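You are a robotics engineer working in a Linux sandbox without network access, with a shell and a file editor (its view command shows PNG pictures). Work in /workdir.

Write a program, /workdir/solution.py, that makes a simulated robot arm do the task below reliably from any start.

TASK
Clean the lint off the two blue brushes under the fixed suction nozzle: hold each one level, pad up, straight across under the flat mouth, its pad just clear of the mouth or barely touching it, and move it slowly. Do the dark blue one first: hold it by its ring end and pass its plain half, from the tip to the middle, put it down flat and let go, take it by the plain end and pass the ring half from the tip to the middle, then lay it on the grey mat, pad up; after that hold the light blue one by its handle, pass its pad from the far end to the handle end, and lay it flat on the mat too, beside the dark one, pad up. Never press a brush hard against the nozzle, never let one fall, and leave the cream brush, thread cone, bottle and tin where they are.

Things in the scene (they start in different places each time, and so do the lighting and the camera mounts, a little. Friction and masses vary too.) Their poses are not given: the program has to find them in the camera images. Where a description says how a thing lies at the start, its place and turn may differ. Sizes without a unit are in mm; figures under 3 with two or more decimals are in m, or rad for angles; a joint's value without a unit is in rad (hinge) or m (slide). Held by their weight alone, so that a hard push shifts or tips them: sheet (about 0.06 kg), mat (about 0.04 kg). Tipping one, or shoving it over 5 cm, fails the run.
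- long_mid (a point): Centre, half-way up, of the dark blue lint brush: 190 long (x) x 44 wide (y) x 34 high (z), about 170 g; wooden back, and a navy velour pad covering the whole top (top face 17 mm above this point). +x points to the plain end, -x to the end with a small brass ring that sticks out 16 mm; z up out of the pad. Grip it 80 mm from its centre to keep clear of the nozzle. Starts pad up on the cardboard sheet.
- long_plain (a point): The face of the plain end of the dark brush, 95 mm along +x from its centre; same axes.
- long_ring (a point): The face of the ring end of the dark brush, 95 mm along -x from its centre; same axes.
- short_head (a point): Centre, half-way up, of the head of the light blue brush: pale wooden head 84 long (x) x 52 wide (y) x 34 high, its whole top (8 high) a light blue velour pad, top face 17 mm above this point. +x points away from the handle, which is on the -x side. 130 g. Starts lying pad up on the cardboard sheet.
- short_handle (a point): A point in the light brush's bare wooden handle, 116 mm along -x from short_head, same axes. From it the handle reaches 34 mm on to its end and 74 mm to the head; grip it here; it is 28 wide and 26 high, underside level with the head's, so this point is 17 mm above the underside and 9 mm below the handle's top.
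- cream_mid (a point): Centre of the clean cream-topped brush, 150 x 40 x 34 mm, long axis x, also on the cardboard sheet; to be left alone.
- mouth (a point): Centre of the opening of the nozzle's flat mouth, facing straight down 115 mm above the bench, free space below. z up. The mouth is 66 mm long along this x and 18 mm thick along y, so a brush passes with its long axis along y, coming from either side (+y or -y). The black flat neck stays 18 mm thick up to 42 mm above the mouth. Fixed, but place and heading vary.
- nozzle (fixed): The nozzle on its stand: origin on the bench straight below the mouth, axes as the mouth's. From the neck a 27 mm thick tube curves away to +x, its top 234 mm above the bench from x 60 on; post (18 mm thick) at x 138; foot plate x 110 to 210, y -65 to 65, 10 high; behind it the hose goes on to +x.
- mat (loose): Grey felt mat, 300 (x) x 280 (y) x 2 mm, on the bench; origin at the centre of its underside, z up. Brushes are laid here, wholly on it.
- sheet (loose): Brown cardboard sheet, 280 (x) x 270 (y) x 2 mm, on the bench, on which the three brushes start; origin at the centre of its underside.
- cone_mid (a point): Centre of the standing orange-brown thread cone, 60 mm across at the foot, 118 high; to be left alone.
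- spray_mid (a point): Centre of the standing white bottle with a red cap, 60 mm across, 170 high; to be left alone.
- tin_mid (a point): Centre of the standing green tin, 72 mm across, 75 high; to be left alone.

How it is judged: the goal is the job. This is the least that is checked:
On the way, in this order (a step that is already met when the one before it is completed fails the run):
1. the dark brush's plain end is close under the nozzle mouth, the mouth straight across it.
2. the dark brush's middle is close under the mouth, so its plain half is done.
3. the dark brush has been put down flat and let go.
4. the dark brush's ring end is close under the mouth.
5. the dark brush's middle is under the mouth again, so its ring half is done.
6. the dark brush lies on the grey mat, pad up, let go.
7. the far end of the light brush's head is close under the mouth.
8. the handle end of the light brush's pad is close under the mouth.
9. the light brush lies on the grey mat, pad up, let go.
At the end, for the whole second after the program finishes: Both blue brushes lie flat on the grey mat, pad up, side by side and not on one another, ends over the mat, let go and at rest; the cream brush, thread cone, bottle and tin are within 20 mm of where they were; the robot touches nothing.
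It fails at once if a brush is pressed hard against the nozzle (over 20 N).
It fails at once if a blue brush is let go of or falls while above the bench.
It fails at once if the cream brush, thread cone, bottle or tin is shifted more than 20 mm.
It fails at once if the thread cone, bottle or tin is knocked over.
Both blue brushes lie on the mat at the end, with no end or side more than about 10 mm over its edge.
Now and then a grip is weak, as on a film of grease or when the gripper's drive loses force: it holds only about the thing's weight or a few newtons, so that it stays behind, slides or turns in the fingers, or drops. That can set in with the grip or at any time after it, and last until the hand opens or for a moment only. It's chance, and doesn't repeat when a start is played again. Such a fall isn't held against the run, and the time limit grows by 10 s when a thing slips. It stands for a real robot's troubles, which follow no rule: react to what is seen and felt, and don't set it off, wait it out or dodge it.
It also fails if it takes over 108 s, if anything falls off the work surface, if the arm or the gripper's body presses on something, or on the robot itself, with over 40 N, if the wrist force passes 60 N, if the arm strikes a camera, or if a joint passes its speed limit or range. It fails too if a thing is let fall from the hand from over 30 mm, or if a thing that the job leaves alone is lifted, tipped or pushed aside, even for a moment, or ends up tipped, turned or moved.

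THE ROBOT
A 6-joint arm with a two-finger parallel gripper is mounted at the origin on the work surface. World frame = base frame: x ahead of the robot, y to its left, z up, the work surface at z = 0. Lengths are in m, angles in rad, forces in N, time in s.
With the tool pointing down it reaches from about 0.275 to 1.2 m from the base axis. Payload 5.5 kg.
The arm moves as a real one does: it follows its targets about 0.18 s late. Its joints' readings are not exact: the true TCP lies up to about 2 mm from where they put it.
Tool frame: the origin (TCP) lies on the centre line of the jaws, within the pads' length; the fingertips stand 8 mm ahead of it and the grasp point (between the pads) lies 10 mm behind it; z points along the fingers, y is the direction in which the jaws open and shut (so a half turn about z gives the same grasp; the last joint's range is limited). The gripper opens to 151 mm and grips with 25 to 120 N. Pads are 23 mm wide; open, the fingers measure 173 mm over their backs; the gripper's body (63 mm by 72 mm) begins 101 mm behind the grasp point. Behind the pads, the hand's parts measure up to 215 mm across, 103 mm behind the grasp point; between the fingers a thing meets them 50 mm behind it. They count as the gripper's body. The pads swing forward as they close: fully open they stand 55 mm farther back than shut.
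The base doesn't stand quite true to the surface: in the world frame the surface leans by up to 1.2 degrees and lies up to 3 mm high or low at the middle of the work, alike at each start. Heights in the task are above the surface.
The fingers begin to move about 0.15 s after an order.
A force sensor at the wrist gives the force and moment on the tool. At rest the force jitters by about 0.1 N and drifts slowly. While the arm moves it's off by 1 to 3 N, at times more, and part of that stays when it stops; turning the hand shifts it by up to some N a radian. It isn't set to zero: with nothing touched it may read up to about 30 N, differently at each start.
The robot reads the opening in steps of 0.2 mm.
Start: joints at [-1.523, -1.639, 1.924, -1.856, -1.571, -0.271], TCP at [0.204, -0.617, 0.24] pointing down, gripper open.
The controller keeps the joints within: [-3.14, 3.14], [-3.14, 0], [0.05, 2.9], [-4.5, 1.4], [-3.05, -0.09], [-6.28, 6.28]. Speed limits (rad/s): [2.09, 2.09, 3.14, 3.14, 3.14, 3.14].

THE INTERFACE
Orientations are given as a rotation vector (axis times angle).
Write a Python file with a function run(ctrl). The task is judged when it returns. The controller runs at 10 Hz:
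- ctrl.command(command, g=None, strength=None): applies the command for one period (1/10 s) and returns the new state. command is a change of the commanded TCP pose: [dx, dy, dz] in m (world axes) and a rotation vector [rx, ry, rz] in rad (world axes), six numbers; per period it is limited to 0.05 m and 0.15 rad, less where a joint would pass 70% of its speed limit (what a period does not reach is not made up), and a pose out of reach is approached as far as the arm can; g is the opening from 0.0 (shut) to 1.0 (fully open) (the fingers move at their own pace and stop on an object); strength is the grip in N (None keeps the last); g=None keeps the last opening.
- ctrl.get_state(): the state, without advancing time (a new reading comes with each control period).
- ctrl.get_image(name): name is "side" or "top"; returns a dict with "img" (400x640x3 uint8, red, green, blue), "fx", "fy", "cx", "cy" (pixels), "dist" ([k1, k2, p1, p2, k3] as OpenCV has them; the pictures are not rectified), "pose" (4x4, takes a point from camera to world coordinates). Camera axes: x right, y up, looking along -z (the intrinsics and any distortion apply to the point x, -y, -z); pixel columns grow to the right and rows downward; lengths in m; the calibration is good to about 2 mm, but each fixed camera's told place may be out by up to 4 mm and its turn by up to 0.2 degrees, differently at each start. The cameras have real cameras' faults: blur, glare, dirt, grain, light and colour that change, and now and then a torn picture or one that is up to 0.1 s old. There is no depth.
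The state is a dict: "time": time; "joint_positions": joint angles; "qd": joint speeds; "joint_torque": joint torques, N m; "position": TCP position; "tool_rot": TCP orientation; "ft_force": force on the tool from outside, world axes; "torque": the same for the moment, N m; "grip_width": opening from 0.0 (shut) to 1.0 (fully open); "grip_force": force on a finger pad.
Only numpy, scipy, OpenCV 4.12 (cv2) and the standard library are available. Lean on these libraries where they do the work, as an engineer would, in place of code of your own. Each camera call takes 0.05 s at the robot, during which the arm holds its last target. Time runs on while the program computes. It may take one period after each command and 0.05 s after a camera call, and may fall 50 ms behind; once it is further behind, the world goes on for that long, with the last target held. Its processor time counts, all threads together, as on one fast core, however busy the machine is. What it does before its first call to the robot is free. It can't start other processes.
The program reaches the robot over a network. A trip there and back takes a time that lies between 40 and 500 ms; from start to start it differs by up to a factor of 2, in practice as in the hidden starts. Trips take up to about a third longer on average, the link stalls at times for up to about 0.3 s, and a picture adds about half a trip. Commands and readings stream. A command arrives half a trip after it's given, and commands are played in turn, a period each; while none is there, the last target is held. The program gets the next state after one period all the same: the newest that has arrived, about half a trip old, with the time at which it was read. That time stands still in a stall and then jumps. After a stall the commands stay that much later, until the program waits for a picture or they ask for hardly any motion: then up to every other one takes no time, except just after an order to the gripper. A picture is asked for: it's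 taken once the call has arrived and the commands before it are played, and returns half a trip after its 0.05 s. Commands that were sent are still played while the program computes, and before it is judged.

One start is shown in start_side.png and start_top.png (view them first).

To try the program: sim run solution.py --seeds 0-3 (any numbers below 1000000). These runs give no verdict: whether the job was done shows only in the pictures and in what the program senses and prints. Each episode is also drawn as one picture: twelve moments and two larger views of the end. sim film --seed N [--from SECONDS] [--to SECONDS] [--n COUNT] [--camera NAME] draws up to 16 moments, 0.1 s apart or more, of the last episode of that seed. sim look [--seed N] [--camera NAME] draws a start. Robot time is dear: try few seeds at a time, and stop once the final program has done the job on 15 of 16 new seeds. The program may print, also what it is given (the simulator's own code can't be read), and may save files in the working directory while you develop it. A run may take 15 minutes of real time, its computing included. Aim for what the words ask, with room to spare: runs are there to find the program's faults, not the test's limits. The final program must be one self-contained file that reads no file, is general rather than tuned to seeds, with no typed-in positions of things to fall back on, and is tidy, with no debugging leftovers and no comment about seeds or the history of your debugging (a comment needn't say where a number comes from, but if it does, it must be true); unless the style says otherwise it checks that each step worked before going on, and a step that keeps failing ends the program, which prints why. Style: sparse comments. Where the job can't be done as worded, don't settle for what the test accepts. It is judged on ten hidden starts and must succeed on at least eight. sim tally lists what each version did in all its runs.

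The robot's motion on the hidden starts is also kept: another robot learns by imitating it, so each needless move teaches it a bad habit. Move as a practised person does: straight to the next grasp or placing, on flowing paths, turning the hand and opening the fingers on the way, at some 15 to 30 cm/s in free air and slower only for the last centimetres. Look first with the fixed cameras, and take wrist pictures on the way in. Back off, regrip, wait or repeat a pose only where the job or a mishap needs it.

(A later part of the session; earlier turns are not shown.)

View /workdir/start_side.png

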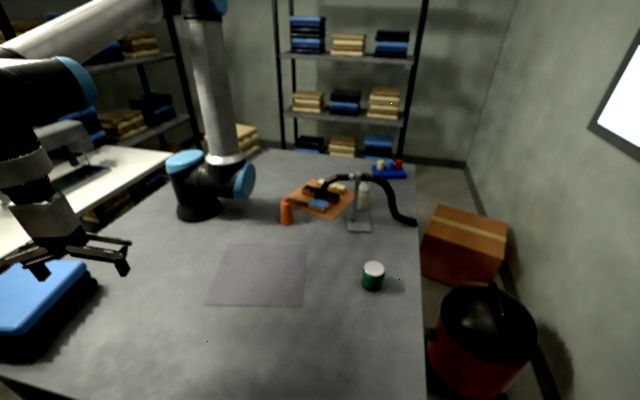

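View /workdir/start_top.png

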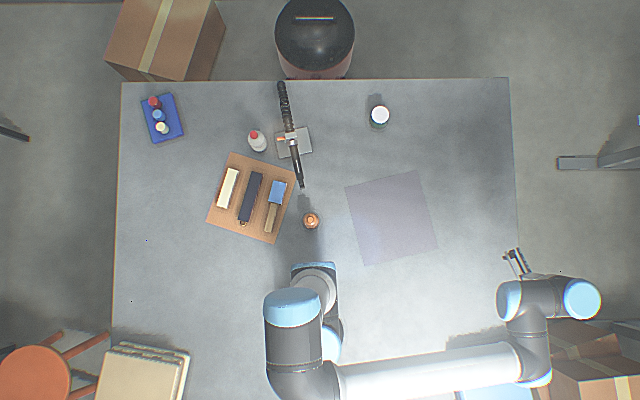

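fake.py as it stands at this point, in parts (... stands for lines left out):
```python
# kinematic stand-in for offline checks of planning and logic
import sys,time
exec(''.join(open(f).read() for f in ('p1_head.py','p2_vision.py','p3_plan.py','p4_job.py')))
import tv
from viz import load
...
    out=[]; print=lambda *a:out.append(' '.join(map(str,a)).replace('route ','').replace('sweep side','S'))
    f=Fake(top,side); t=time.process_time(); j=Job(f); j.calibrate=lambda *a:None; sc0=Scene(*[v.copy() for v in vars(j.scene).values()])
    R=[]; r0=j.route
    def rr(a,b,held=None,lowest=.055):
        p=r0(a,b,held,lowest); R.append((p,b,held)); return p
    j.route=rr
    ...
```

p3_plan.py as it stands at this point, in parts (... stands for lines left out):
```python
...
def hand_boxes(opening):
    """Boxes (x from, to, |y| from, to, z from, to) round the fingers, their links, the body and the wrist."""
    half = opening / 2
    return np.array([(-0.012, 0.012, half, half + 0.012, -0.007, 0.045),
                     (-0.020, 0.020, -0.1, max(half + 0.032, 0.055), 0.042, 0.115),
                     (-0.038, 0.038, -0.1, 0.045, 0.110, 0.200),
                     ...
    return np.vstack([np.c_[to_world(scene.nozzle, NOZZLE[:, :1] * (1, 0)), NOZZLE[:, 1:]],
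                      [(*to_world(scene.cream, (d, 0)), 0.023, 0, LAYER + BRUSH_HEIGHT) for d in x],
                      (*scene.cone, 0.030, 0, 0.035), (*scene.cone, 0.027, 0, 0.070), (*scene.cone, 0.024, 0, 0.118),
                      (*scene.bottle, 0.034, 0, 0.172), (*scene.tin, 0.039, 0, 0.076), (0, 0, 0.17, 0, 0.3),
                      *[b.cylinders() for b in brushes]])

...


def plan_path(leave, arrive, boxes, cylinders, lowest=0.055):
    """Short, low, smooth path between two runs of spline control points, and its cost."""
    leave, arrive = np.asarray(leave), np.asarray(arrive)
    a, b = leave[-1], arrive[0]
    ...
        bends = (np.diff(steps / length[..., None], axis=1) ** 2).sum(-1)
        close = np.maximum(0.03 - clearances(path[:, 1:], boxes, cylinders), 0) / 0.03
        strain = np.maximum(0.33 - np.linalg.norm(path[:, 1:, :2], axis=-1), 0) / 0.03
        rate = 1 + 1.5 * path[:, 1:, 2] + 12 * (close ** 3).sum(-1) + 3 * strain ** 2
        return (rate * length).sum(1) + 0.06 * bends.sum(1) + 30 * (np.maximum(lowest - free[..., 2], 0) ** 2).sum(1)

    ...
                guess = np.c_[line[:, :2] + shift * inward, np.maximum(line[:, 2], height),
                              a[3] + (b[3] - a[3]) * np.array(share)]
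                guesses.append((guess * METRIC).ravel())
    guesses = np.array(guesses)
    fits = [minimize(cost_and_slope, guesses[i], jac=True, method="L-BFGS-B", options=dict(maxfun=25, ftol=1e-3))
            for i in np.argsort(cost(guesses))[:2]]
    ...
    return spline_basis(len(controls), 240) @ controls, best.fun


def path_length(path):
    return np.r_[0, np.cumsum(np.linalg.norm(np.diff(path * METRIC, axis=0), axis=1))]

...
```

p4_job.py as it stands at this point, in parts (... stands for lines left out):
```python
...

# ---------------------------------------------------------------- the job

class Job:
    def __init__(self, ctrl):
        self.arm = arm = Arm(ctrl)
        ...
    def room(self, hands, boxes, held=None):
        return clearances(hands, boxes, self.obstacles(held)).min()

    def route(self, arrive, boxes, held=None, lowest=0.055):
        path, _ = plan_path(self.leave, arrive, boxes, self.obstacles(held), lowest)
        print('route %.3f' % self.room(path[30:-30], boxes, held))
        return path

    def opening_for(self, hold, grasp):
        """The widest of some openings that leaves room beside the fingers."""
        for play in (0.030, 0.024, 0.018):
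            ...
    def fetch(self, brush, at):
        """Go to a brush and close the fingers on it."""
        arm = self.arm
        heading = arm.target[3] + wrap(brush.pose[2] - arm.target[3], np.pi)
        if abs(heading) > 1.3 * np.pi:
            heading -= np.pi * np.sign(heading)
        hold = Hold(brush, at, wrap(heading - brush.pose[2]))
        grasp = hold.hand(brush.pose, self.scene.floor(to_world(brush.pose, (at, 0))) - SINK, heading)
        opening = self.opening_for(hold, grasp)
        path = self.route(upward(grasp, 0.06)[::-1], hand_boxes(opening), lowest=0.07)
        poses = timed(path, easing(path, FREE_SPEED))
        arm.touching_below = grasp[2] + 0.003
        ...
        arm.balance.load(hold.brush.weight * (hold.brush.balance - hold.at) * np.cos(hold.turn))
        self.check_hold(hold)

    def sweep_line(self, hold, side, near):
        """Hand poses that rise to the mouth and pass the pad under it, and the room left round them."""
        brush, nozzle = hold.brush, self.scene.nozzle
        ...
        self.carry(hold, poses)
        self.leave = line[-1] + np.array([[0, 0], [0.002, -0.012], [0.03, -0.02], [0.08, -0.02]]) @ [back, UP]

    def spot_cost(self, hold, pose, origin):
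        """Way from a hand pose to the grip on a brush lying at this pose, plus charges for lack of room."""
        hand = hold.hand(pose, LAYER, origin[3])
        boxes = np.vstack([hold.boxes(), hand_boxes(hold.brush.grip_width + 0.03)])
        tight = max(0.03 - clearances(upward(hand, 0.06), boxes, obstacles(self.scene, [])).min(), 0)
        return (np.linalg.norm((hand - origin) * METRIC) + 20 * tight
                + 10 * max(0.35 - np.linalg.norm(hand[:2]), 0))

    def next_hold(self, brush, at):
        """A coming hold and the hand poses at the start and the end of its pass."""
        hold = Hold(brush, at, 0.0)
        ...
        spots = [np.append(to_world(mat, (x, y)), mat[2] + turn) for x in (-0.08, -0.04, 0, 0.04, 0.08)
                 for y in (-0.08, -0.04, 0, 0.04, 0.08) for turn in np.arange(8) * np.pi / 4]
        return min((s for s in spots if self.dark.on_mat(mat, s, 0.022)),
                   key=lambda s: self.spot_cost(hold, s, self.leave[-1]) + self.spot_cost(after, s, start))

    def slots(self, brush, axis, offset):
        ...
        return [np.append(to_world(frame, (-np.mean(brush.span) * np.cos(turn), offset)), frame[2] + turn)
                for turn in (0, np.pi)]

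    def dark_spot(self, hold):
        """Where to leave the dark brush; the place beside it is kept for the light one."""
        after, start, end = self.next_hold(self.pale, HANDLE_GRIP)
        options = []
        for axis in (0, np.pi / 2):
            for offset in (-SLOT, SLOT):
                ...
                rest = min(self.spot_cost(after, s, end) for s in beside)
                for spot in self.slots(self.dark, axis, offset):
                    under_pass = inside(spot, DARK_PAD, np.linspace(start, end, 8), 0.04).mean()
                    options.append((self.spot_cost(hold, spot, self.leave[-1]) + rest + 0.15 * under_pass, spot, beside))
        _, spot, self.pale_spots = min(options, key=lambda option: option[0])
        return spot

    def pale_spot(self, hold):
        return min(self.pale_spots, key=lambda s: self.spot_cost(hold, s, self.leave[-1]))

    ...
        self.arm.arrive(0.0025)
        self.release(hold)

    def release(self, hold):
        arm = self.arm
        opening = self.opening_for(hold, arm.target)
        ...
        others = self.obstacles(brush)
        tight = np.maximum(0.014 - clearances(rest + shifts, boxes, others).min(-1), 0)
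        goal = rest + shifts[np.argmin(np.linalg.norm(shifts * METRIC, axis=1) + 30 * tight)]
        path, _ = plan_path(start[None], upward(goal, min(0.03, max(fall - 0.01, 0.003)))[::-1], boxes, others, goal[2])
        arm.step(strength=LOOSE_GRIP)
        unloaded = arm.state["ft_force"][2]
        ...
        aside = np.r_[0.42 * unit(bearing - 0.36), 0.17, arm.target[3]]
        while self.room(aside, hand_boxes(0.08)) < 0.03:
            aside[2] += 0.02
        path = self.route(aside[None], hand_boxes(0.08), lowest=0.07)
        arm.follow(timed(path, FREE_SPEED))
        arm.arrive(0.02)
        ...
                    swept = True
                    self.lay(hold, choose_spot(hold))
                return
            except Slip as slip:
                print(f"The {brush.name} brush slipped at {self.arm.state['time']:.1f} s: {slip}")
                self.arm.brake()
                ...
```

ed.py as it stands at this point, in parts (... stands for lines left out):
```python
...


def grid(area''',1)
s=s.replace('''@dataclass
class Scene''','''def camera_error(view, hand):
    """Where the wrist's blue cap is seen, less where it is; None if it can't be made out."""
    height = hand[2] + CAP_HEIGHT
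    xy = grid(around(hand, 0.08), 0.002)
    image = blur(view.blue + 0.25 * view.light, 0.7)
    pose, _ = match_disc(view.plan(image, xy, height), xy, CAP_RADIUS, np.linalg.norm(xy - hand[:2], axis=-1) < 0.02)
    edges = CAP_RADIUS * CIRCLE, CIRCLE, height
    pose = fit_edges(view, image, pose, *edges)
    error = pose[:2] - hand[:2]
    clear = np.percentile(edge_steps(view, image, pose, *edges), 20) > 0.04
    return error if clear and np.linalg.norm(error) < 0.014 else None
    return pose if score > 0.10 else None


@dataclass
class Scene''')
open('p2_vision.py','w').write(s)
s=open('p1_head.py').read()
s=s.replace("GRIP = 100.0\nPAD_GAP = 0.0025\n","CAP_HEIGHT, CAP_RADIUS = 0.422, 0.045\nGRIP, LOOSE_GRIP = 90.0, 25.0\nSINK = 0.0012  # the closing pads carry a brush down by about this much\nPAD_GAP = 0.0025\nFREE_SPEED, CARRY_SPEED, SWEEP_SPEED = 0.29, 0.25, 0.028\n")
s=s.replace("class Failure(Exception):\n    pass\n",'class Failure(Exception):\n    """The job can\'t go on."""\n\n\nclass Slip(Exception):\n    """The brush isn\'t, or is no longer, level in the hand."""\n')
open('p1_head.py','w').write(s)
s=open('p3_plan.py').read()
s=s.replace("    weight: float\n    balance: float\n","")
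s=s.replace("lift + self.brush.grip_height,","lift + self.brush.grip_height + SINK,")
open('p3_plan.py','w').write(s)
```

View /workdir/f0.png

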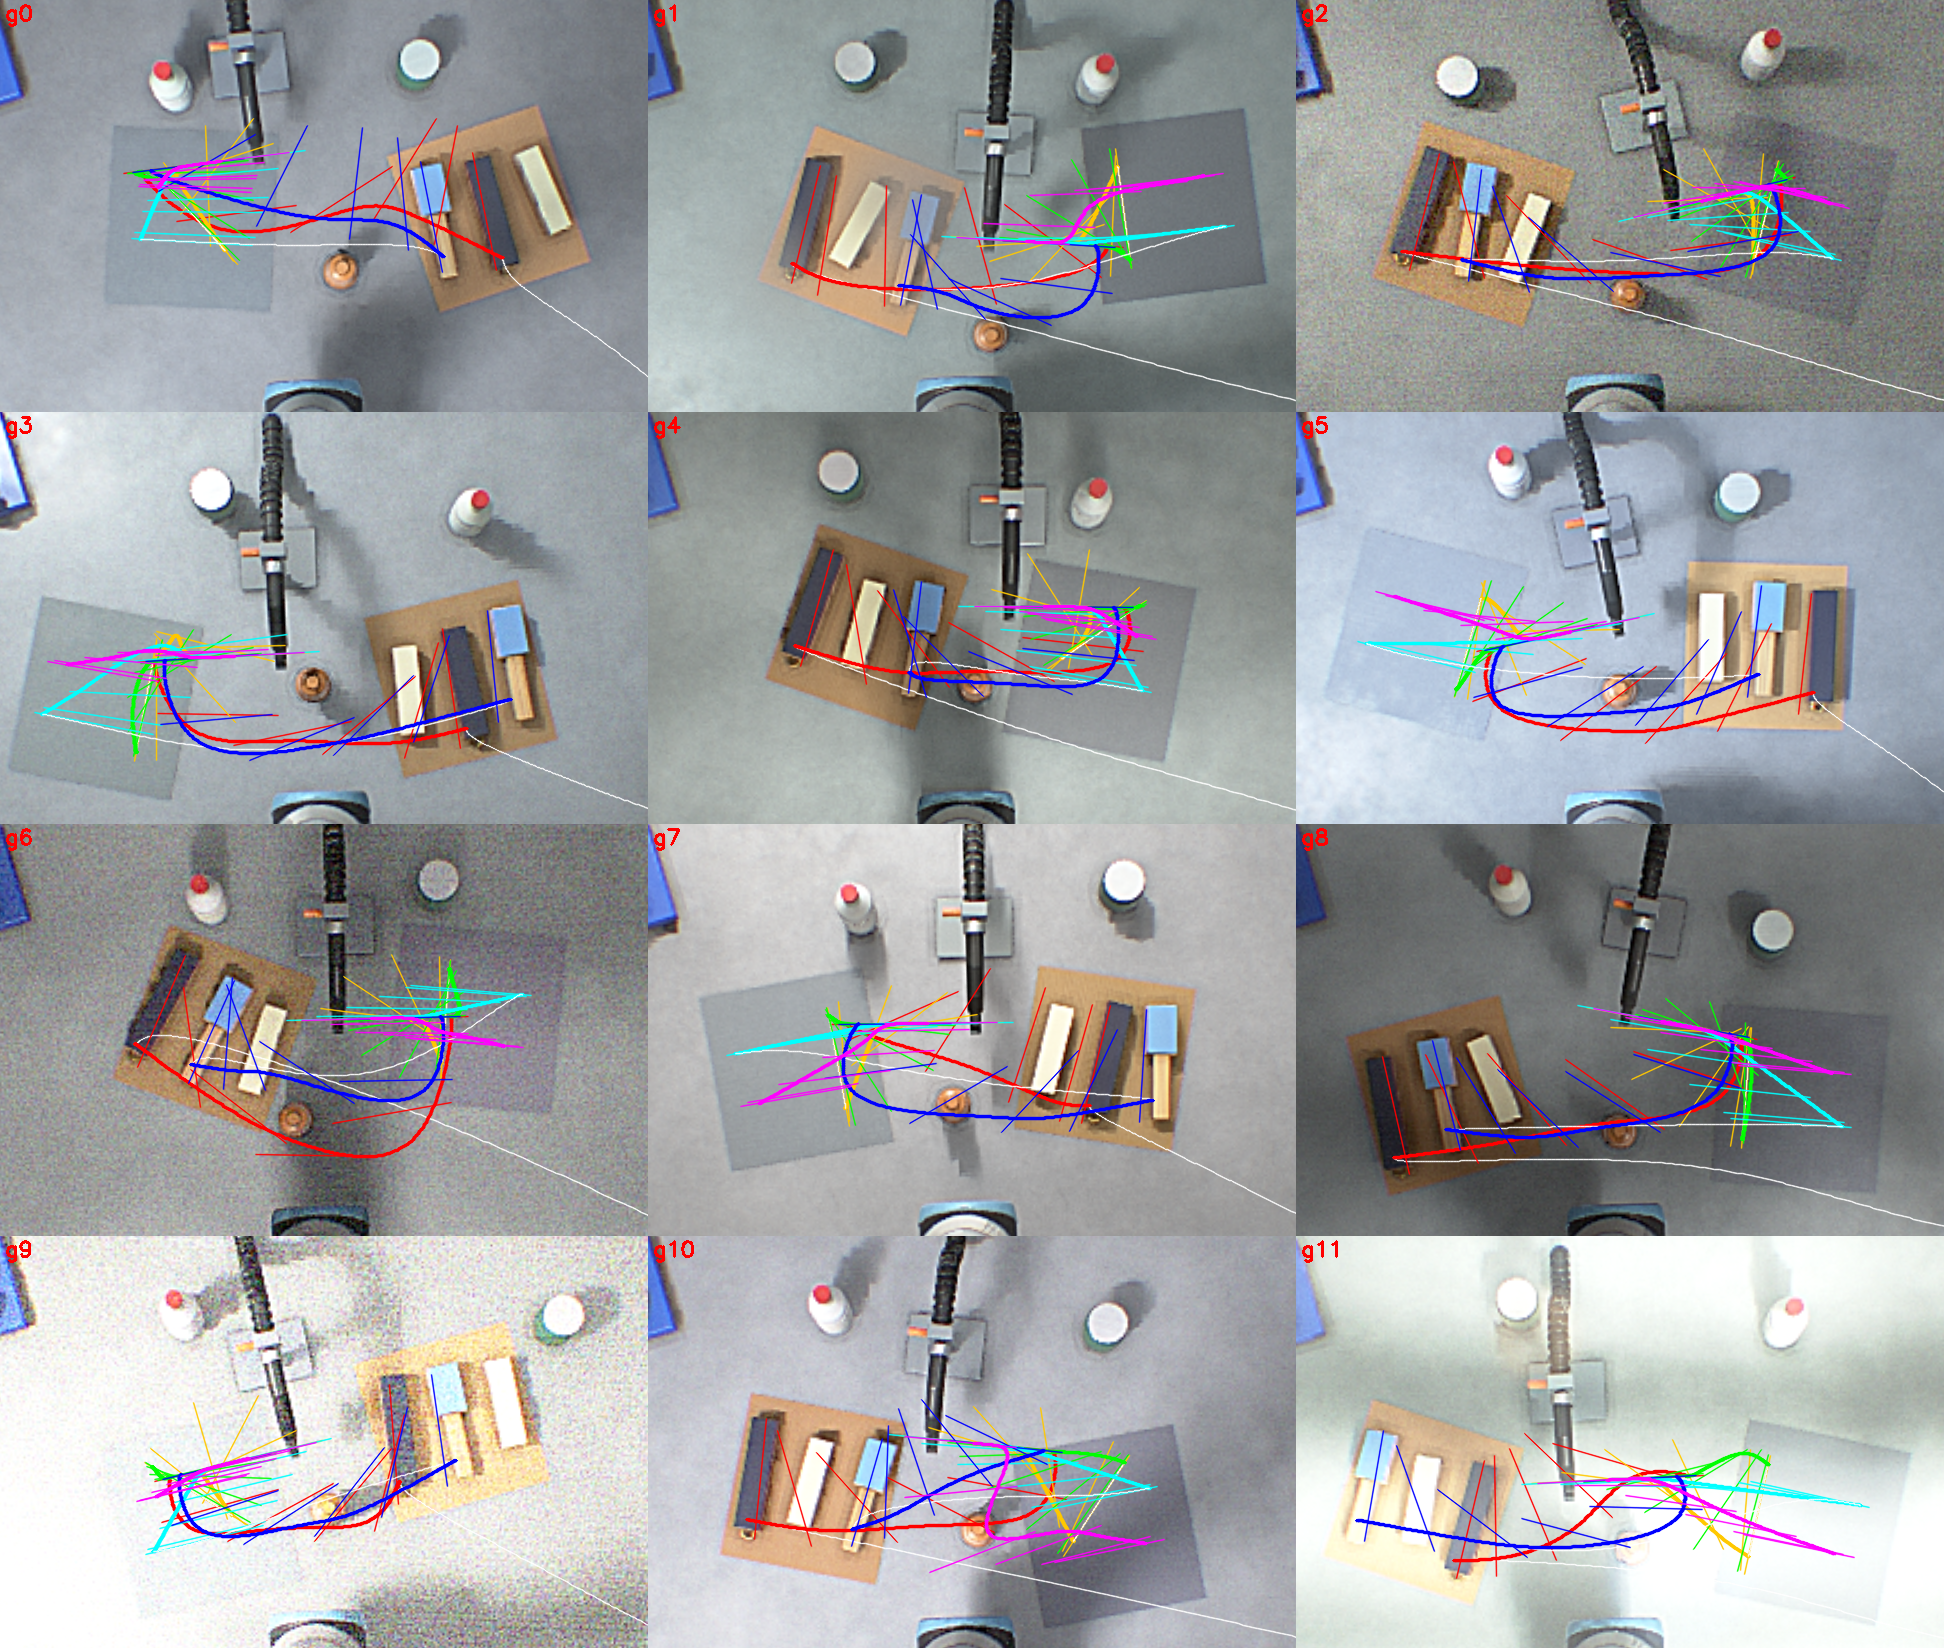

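```bash
cd /workdir; cat > ed.py <<'E'
s=open('p3_plan.py').read()
s=s.replace("(*scene.tin, 0.039, 0, 0.076)","(*scene.tin, 0.039, 0, 0.075)").replace("half + 0.012, -0.007, 0.045","half + 0.012, -0.0065, 0.045")
s=s.replace('''"""Short, low, smooth path between two runs of spline control points, and its cost."""''','''"""Short, low, smooth path between two runs of spline control points, its cost and its room to spare."""''')
s=s.replace("rate = 1 + 1.5 * path[:, 1:, 2] + 12 * (close ** 3).sum(-1) + 3 * strain ** 2","""height = path[:, 1:, 2]
        rate = 1 + 1.5 * height + 10 * np.maximum(height - 0.18, 0) + 16 * (close ** 3).sum(-1) + 3 * strain ** 2""")
a=s.index("    guesses = np.array(guesses)"); b=s.index("def path_length")
s=s[:a]+'''    wanted = np.minimum(clearances(np.vstack([leave, arrive]), boxes, cylinders).min(0) - 0.002, 0.012)

    def solve(starts, count):
        for i in np.argsort(cost(starts))[:count]:
            fit = minimize(cost_and_slope, starts[i], jac=True, method="L-BFGS-B", options=dict(maxfun=25, ftol=1e-3))
            controls = np.vstack([leave, fit.x.reshape(3, 4) / METRIC, arrive])
            path = spline_basis(len(controls), 240) @ controls
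            spare = (clearances(path, boxes, cylinders) - wanted).min()
            yield path, fit.fun + 100 * max(-spare, 0), spare
    guesses = np.array(guesses)
    plans = list(solve(guesses, 2))
    if max(plan[2] for plan in plans) < 0:
        scatter = np.random.default_rng(0).normal(size=(6, len(guesses), 3, 4)) * (0.07, 0.07, 0.02, 0.10)
        plans += solve((guesses + scatter.reshape(6, -1, 12)).reshape(-1, 12), 5)
    return min(plans, key=lambda plan: plan[1])


'''+s[b:]
open('p3_plan.py','w').write(s)

s=open('p4_job.py').read()
a=s.index("    def route("); b=s.index("    def opening_for")
s=s[:a]+'''    def route(self, leaves, arrive, boxes, held=None, lowest=0.055):
        """Path by the first of these ways of leaving that has room."""
        plans = []
        for leave in leaves:
            plans.append(plan_path(leave, arrive, boxes, self.obstacles(held), lowest))
            if plans[-1][2] >= 0:
                break
        path, _, spare = max(plans, key=lambda plan: plan[2])
        print('route %.3f%s' % (self.room(path[30:-30], boxes, held), '!' if spare < 0 else ''))
        if spare < -0.008:
            raise Failure("no clear path was found")
        return path

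'''+s[b:]
s=s.replace("self.route(upward(grasp, 0.06)","self.route([self.leave], upward(grasp, 0.06)").replace("self.route(aside[None]","self.route([self.leave], aside[None]")
s=s.replace("path, _ = plan_path(start","path, *_ = plan_path(start")
s=s.replace('''        heading = arm.target[3] + wrap(brush.pose[2] - arm.target[3], np.pi)
        if abs(heading) > 1.3 * np.pi:
            heading -= np.pi * np.sign(heading)
''','''        headings = wrap(brush.pose[2], np.pi) + np.pi * np.arange(-1, 2)
        heading = min(headings, key=lambda h: abs(h - arm.target[3]) + 0.4 * abs(h))
''')
a=s.index("    def sweep_line("); b=s.index("    def spot_cost")
s=s[:a]+'''    def sweep_from(self, hold, side, near):
        """The pass from one side of the nozzle, rising to the mouth and centred on it as far as there is room."""
        brush, nozzle = hold.brush, self.scene.nozzle
        heading = nozzle[2] - side * hold.outward * np.pi / 2
        tip = brush.pad[0] / 2
        along = np.arange(tip + 0.030, -0.004 - (0 if brush is self.dark else tip), -0.001)
        start = hold.hand(np.append(to_world(nozzle, (0, side * along[0])), heading),
                          MOUTH_HEIGHT - BRUSH_HEIGHT - PAD_GAP, near)
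        back = np.r_[side * unit(nozzle[2] + np.pi / 2), 0, 0]
        front = np.r_[-unit(nozzle[2]), 0, 0]
        ramp = np.clip((along - tip - 0.004) / 0.026, 0, 1) ** 2
        others = self.obstacles(brush)[len(NOZZLE):]
        options = []
        for rise in (0.010, 0.0):
            for aside in np.arange(0, 0.0141, 0.002):
                line = start + np.outer(along - along[0], back) - np.outer(rise * ramp, UP) - aside * front
                room = clearances(line[::4], hold.boxes(), others).min()
                fingers = clearances(line[::4], hand_boxes(brush.grip_width), others).min()
                merit = min(room, 0.005) + 0.3 * min(fingers, 0.012) - 0.3 * aside + 0.05 * rise
                entry = line[0] + np.outer([0.008, 0], back - 70 * rise * UP)
                exits = [[(0, 0, 0), (0.002, 0, -0.010), (0.03, 0, -0.018), (0.09, 0, -0.018), (0.13, 0, -0.018)],
                         [(0, 0, 0), (0.002, 0, -0.010), (0.01, 0.02, -0.018), (0.02, 0.08, -0.018)],
                         [(0, 0, 0), (0.002, 0, -0.010), (0.03, 0, -0.014), (0.08, 0, -0.014)]]
                exits = [line[-1] + np.array(run) @ [back, front, UP] for run in exits]
                options.append(Sweep(entry, line, exits, room, merit))
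                if room > 0.005:
                    break
        best = max(options, key=lambda option: option.merit)
        rooms = [clearances(run, hold.boxes(), others).min() for run in best.exits]
        best.exits = [run for run, room in zip(best.exits, rooms) if room >= min(0.008, best.room - 0.001, max(rooms))]
        return best

    def plan_sweep(self, hold, near):
        """Pass from the mat's side of the nozzle, unless something stands in the way there."""
        side = np.sign(to_local(self.scene.nozzle, self.scene.mat)[1])
        usual, other = (self.sweep_from(hold, s, near) for s in (side, -side))
        if usual.merit >= other.merit - 0.001:
            return usual
        other.exits.reverse()
        return other

'''+s[b:]
s=s.replace('''        return (np.linalg.norm((hand - origin) * METRIC) + 20 * tight
                + 10 * max(0.35 - np.linalg.norm(hand[:2]), 0))''','''        strain = max(0.35 - np.linalg.norm(hand[:2]), 0) + max(abs(hand[3]) - 5.1, 0)
        return np.linalg.norm((hand - origin) * METRIC) + 20 * tight + 10 * strain''')
a=s.index("    def next_hold("); b=s.index("    def slots")
s=s[:a]+'''    def regrip_spot(self, hold, origin):
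        """Where on the mat to put the dark brush down to change ends."""
        mat = self.scene.mat
        after = Hold(self.dark, DARK_GRIP, hold.turn)
        start = self.plan_sweep(after, 0.0).line[0]

        def cost(spot):
            heading = hold.hand(spot, 0, origin[3])[3]
            wound_up = abs(heading + wrap(start[3] - heading)) > 3.5
            return self.spot_cost(hold, spot, origin) + self.spot_cost(after, spot, start) + 0.1 * wound_up
        spots = [np.append(to_world(mat, xy), mat[2] + turn) for xy in grid((-0.08, 0.09, -0.08, 0.09), 0.04).reshape(-1, 2)
                 for turn in np.arange(8) * np.pi / 4]
        return min((spot for spot in spots if self.dark.on_mat(mat, spot, 0.022)), key=cost)

'''+s[b:]
s=s.replace("def dark_spot(self, hold)","def dark_spot(self, hold, origin)").replace("def pale_spot(self, hold)","def pale_spot(self, hold, origin)").replace("spot, self.leave[-1])","spot, origin)").replace("hold, s, self.leave[-1])","hold, s, origin)")
s=s.replace("        after, start, end = self.next_hold(self.pale, HANDLE_GRIP)\n","        after = Hold(self.pale, HANDLE_GRIP, 0.0)\n        start, end = self.plan_sweep(after, 0.0).line[[0, -1]]\n")
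a=s.index("    def lay("); b=s.index("    def release")
s=s[:a]+'''    def way_in(self, hold, sweep):
        """Poses from the pick to the end of the pass."""
        if sweep.room < 0:
            raise Failure(f"there is no room to pass the {hold.brush.name} brush under the nozzle")
        path = self.route([self.leave], sweep.entry, hold.boxes(), hold.brush)
        limits = np.r_[easing(path, CARRY_SPEED), np.full(len(sweep.line) - 1, SWEEP_SPEED)]
        return timed(np.vstack([path, sweep.line[1:]]), limits)

    def way_down(self, hold, leaves, choose_spot):
        """Poses that end with the brush lying on the mat."""
        origin = leaves[0][-1]
        goal = hold.hand(choose_spot(hold, origin), LAYER, origin[3])
        path = self.route(leaves, upward(goal, 0.035)[::-1], hold.boxes(), hold.brush, 0.045)
        return timed(path, easing(path, CARRY_SPEED))

'''+s[b:]
a=s.index("            try:\n                if swept"); b=s.index("            except Slip")
s=s[:a]+'''            sweep = None if swept else self.plan_sweep(hold, self.arm.target[3])
            print('S', None if swept else '%.3f' % sweep.room, 'at %.4f' % hold.at)
            way_in = [] if swept else self.way_in(hold, sweep)
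            way_down = self.way_down(hold, [self.leave] if swept else sweep.exits, choose_spot)
            try:
                self.lift_off(hold)
                self.carry(hold, way_in)
                swept = True
                self.arm.touching_below = way_down[-1][2] + 0.006
                self.carry(hold, way_down)
                self.arm.arrive(0.0025)
                self.release(hold)
                return
'''+s[b:]
s=s.replace('''class Job:''','''@dataclass
class Sweep:
    entry: np.ndarray
    line: np.ndarray
    exits: list
    room: float
    merit: float


class Job:''')
open('p4_job.py','w').write(s)
s=open('fake.py').read().replace("def rr(a,b,","def rr(l,a,b,").replace("r0(a,b","r0(l,a,b")
open('fake.py','w').write(s)
E
python3 ed.py; export OMP_NUM_THREADS=1; for k in 0 1 2 3; do python3 fake.py $k > f$k.txt 2>&1 & done; wait; cat f?.txt | sed 's/ at [-0-9.]*//g;s/room //g;s/0\.0//g'
```

View /workdir/f1.png

```text
g0 41.6s cpu 2.6 13 | S 38 | 25 | 17 | 16 | S 38 | 23 | 17 | 13 | S 38 | 22 | 17 maxh [0.18, 9, 8, 9, 8, 9] yaw -1.6 1.7
g1 43.4s cpu 2.7 12 | S 44 | 20 | 17 | 16 | S 44 | 23 | 17 | 13 | S 34 | 26 | 17 maxh [9, 9, 8, 9, 0.16, 9] yaw -1.6 1.7
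g2 46.3s cpu 2.6 13 | S 80 | 25 | 17 | 16 | S 80 | 22 | 17 | 12 | S 38 | 23 | 17 maxh [0.16, 9, 8, 9, 0.15, 9] yaw -1.8 1.9
g3 43.2s cpu 2.7 13 | S 10 | 24 | 07 | 16 | S 10 | 23 | 07 | 13 | S 06 | 27 | 03 maxh [0.11, 9, 8, 9, 0.15, 9] yaw -1.8 1.6
g4 42.9s cpu 2.6 13 | S 44 | 22 | 17 | 16 | S 44 | 21 | 17 | 14 | S 70 | 26 | 17 maxh [0.17, 9, 8, 9, 0.17, 9] yaw -1.8 1.6
g5 42.1s cpu 2.6 13 | S 47 | 23 | 17 | 16 | S 47 | 23 | 17 | 13 | S 37 | 24 | 17 maxh [0.16, 9, 8, 9, 0.17, 9] yaw -1.8 1.8
g6 44.1s cpu 2.5 13 | S 44 | 27 | 17 | 16 | S 44 | 23 | 17 | 12 | S 35 | 27 | 17 maxh [0.18, 9, 8, 9, 0.17, 9] yaw -1.6 1.6
g7 43.0s cpu 2.5 13 | S 47 | 22 | 17 | 16 | S 44 | 22 | 17 | 12 | S 34 | 25 | 17 maxh [0.17, 9, 8, 9, 0.19, 9] yaw -1.6 1.8
g8 44.2s cpu 2.5 13 | S 90 | 24 | 17 | 16 | S 90 | 23 | 17 | 12 | S 91 | 25 | 17 maxh [0.16, 9, 8, 9, 8, 9] yaw -1.8 1.5
g9 41.5s cpu 2.5 13 | S 72 | 25 | 17 | 16 | S 72 | 22 | 17 | 14 | S 68 | 25 | 17 maxh [0.16, 9, 8, 9, 0.17, 9] yaw -1.3 1.8
g10 43.2s cpu 2.8 13 | S 44 | 20 | 17 | 16 | S 44 | 22 | 17 | 12 | S 62 | 22 | 17 maxh [0.16, 9, 8, 9, 8, 9] yaw -1.7 1.8
g11 45.2s cpu 2.7 13 | S 34 | 17 | 17 | 16 | S 34 | 24 | 17 | 14 | S 34 | 22 | 17 maxh [8, 9, 8, 9, 0.19, 9] yaw -1.8 1.6
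g12 42.8s cpu 2.6 13 | S 72 | 23 | 17 | 16 | S 64 | 26 | 17 | 12 | S 75 | 27 | 17 maxh [0.13, 9, 8, 9, 8, 9] yaw -1.6 2.6
g13 41.3s cpu 2.5 13 | S 53 | 23 | 17 | 16 | S 49 | 22 | 17 | 12 | S 85 | 25 | 17 maxh [0.16, 9, 8, 9, 0.17, 9] yaw -1.8 1.8
g14 42.8s cpu 2.7 13 | S 34 | 28 | 14 | 16 | S 34 | 20 | 14 | 13 | S 14 | 23 | 16 maxh [8, 0.11, 0.11, 0.11, 8, 9] yaw -1.6 1.5
g15 42.9s cpu 2.7 13 | S 46 | 22 | 17 | 16 | S 46 | 23 | 17 | 12 | S 57 | 26 | 17 maxh [0.16, 9, 8, 9, 0.16, 9] yaw -1.8 1.4
g16 43.1s cpu 2.6 13 | S 0.123 | 24 | 17 | 16 | S 0.122 | 21 | 17 | 12 | S 76 | 24 | 17 maxh [0.16, 9, 8, 9, 0.16, 9] yaw -1.8 1.4
g17 49.8s cpu 3.2 08 | S 05 | 24 | -00 | 16 | S 05 | -33 | 02 | 13 | S 05 | 27 | 02 maxh [8, 9, 8, 0.13, 8, 9] yaw -2.0 1.5
g18 42.5s cpu 2.6 08 | S 45 | 18 | 17 | 16 | S 44 | 22 | 17 | 12 | S 57 | 16 | 17 maxh [0.16, 9, 8, 9, 0.17, 9] yaw -1.7 1.7
g19 44.8s cpu 2.8 10 | S 64 | 25 | 17 | 16 | S 64 | 22 | 17 | 13 | S 68 | 26 | 17 maxh [8, 9, 8, 9, 8, 9] yaw -1.7 1.6
g20 45.6s cpu 2.6 13 | S 99 | 22 | 17 | 16 | S 99 | 21 | 17 | 16 | S 77 | 27 | 17 maxh [8, 9, 8, 9, 0.16, 9] yaw -1.5 1.8
g21 42.3s cpu 2.4 13 | S 37 | 29 | 14 | 16 | S 37 | 26 | 14 | 13 | S 48 | 38 | 14 maxh [8, 9, 8, 9, 8, 9] yaw -1.5 1.7
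12 42.6s cpu 2.6 13 | S 14 | 23 | 07 | 16 | S 14 | 26 | 07 | 13 | S 15 | 24 | 07 maxh [0.18, 9, 8, 9, 0.18, 9] yaw -1.8 1.8
13 41.1s cpu 2.5 13 | S 68 | 23 | 17 | 16 | S 57 | 22 | 17 | 11 | S 0.114 | 27 | 17 maxh [0.16, 9, 8, 9, 8, 9] yaw -1.8 1.9
14 42.0s cpu 2.7 13 | S 34 | 28 | 14 | 15 | S 34 | 24 | 14 | 16 | S 21 | 28 | 17 maxh [8, 0.16, 8, 9, 8, 9] yaw -1.9 1.3
15 43.9s cpu 2.6 13 | S 05 | 23 | 16 | 16 | S 05 | 11 | 16 | 12 | S 05 | 26 | 16 maxh [0.17, 9, 0.11, 9, 0.16, 9] yaw -1.7 1.7
16 42.4s cpu 2.5 11 | S 25 | 22 | 17 | 16 | S 19 | 22 | 17 | 12 | S 28 | 22 | 17 maxh [0.13, 9, 8, 9, 8, 9] yaw -1.6 1.8
17 45.7s cpu 2.6 13 | S 98 | 22 | 17 | 16 | S 98 | 21 | 17 | 16 | S 77 | 24 | 17 maxh [8, 9, 8, 9, 0.16, 9] yaw -1.5 1.7
18 42.8s cpu 2.4 13 | S 57 | 24 | 17 | 16 | S 57 | 22 | 17 | 13 | S 53 | 26 | 17 maxh [0.18, 9, 8, 9, 0.17, 9] yaw -1.8 1.6
19 42.7s cpu 2.6 13 | S 72 | 25 | 17 | 16 | S 65 | 26 | 17 | 13 | S 76 | 28 | 17 maxh [0.15, 9, 8, 9, 8, 9] yaw -1.6 2.6
20 42.3s cpu 2.2 09 | S 98 | 16 | 17 | 16 | S 98 | 23 | 17 | 11 | S 53 | 20 | 17 maxh [0.17, 9, 8, 9, 8, 9] yaw -2.0 1.8
21 44.2s cpu 2.4 13 | S 81 | 28 | 17 | 16 | S 71 | 23 | 17 | 13 | S 88 | 27 | 17 maxh [8, 9, 8, 9, 0.16, 9] yaw -1.8 1.6
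22 42.6s cpu 3.0 13 | S 34 | 28 | 14 | 16 | S 34 | 22 | 14 | 12 | S 12 | 24 | 16 maxh [8, 0.11, 0.13, 0.11, 8, 9] yaw -1.6 1.5
23 43.0s cpu 2.5 12 | S 45 | 23 | 17 | 16 | S 45 | 23 | 17 | 12 | S 55 | 25 | 17 maxh [0.15, 9, 8, 9, 0.16, 9] yaw -1.9 1.4
24 43.3s cpu 2.5 13 | S 49 | 23 | 17 | 16 | S 48 | 22 | 17 | 13 | S 55 | 23 | 17 maxh [0.15, 9, 8, 9, 0.15, 9] yaw -1.8 1.7
25 42.2s cpu 2.7 13 | S 38 | 29 | 14 | 16 | S 38 | 26 | 14 | 13 | S 48 | 37 | 14 maxh [8, 9, 8, 9, 8, 9] yaw -1.5 1.8
26 43.2s cpu 2.7 13 | S 0.120 | 23 | 17 | 16 | S 0.118 | 22 | 17 | 12 | S 72 | 25 | 17 maxh [0.16, 9, 8, 9, 0.16, 9] yaw -1.8 1.4
27 41.7s cpu 2.5 13 | S 53 | 26 | 17 | 16 | S 46 | 22 | 17 | 11 | S 87 | 26 | 17 maxh [0.14, 9, 8, 9, 8, 9] yaw -1.8 1.6
28 46.9s cpu 2.7 13 | S 69 | 25 | 14 | 16 | S 69 | 27 | 14 | 15 | S 72 | 44 | 14 maxh [8, 9, 8, 9, 8, 9] yaw -1.4 1.8
29 45.8s cpu 2.7 13 | S 09 | 27 | 16 | 16 | S 09 | 28 | 16 | 14 | S 18 | 25 | 16 maxh [8, 0.16, 0.18, 0.1, 8, 9] yaw -1.3 1.9
30 51.1s cpu 3.0 10 | S 06 | 23 | 02 | 16 | S 06 | -35 | 03 | 13 | S 06 | 28 | 03 maxh [8, 0.16, 8, 0.12, 8, 0.15] yaw -1.9 1.7
31 41.4s cpu 2.5 13 | S 51 | 22 | 17 | 16 | S 48 | 22 | 17 | 11 | S 89 | 26 | 17 maxh [0.16, 9, 8, 9, 0.17, 9] yaw -1.8 1.8
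32 42.7s cpu 2.5 13 | S 0.152 | 26 | 17 | 16 | S 0.150 | 23 | 17 | 13 | S 51 | 25 | 17 maxh [0.16, 9, 8, 9, 0.16, 9] yaw -1.4 1.9
33 41.5s cpu 2.6 13 | S 44 | 21 | 17 | 16 | S 44 | 22 | 17 | 12 | S 44 | 22 | 17 maxh [8, 9, 8, 9, 0.17, 9] yaw -1.6 1.6
34 44.0s cpu 2.6 13 | S 55 | 21 | 17 | 16 | S 55 | 23 | 17 | 11 | S 55 | 27 | 17 maxh [0.1, 9, 8, 9, 8, 9] yaw -1.5 1.8
35 43.7s cpu 2.6 07 | S 57 | 24 | 17 | 16 | S 42 | 23 | 17 | 14 | S 68 | 24 | 17 maxh [0.16, 9, 8, 9, 8, 9] yaw -1.3 1.9
36 45.9s cpu 2.8 13 | S 18 | 24 | 17 | 16 | S 08 | 23 | 17 | 11 | S 26 | 26 | 17 maxh [0.16, 9, 8, 9, 0.15, 9] yaw -1.7 1.8
37 44.1s cpu 2.9 13 | S 30 | 23 | 17 | 16 | S 30 | 22 | 17 | 14 | S 45 | 20 | 17 maxh [0.15, 9, 8, 9, 9, 9] yaw -1.8 1.3
```

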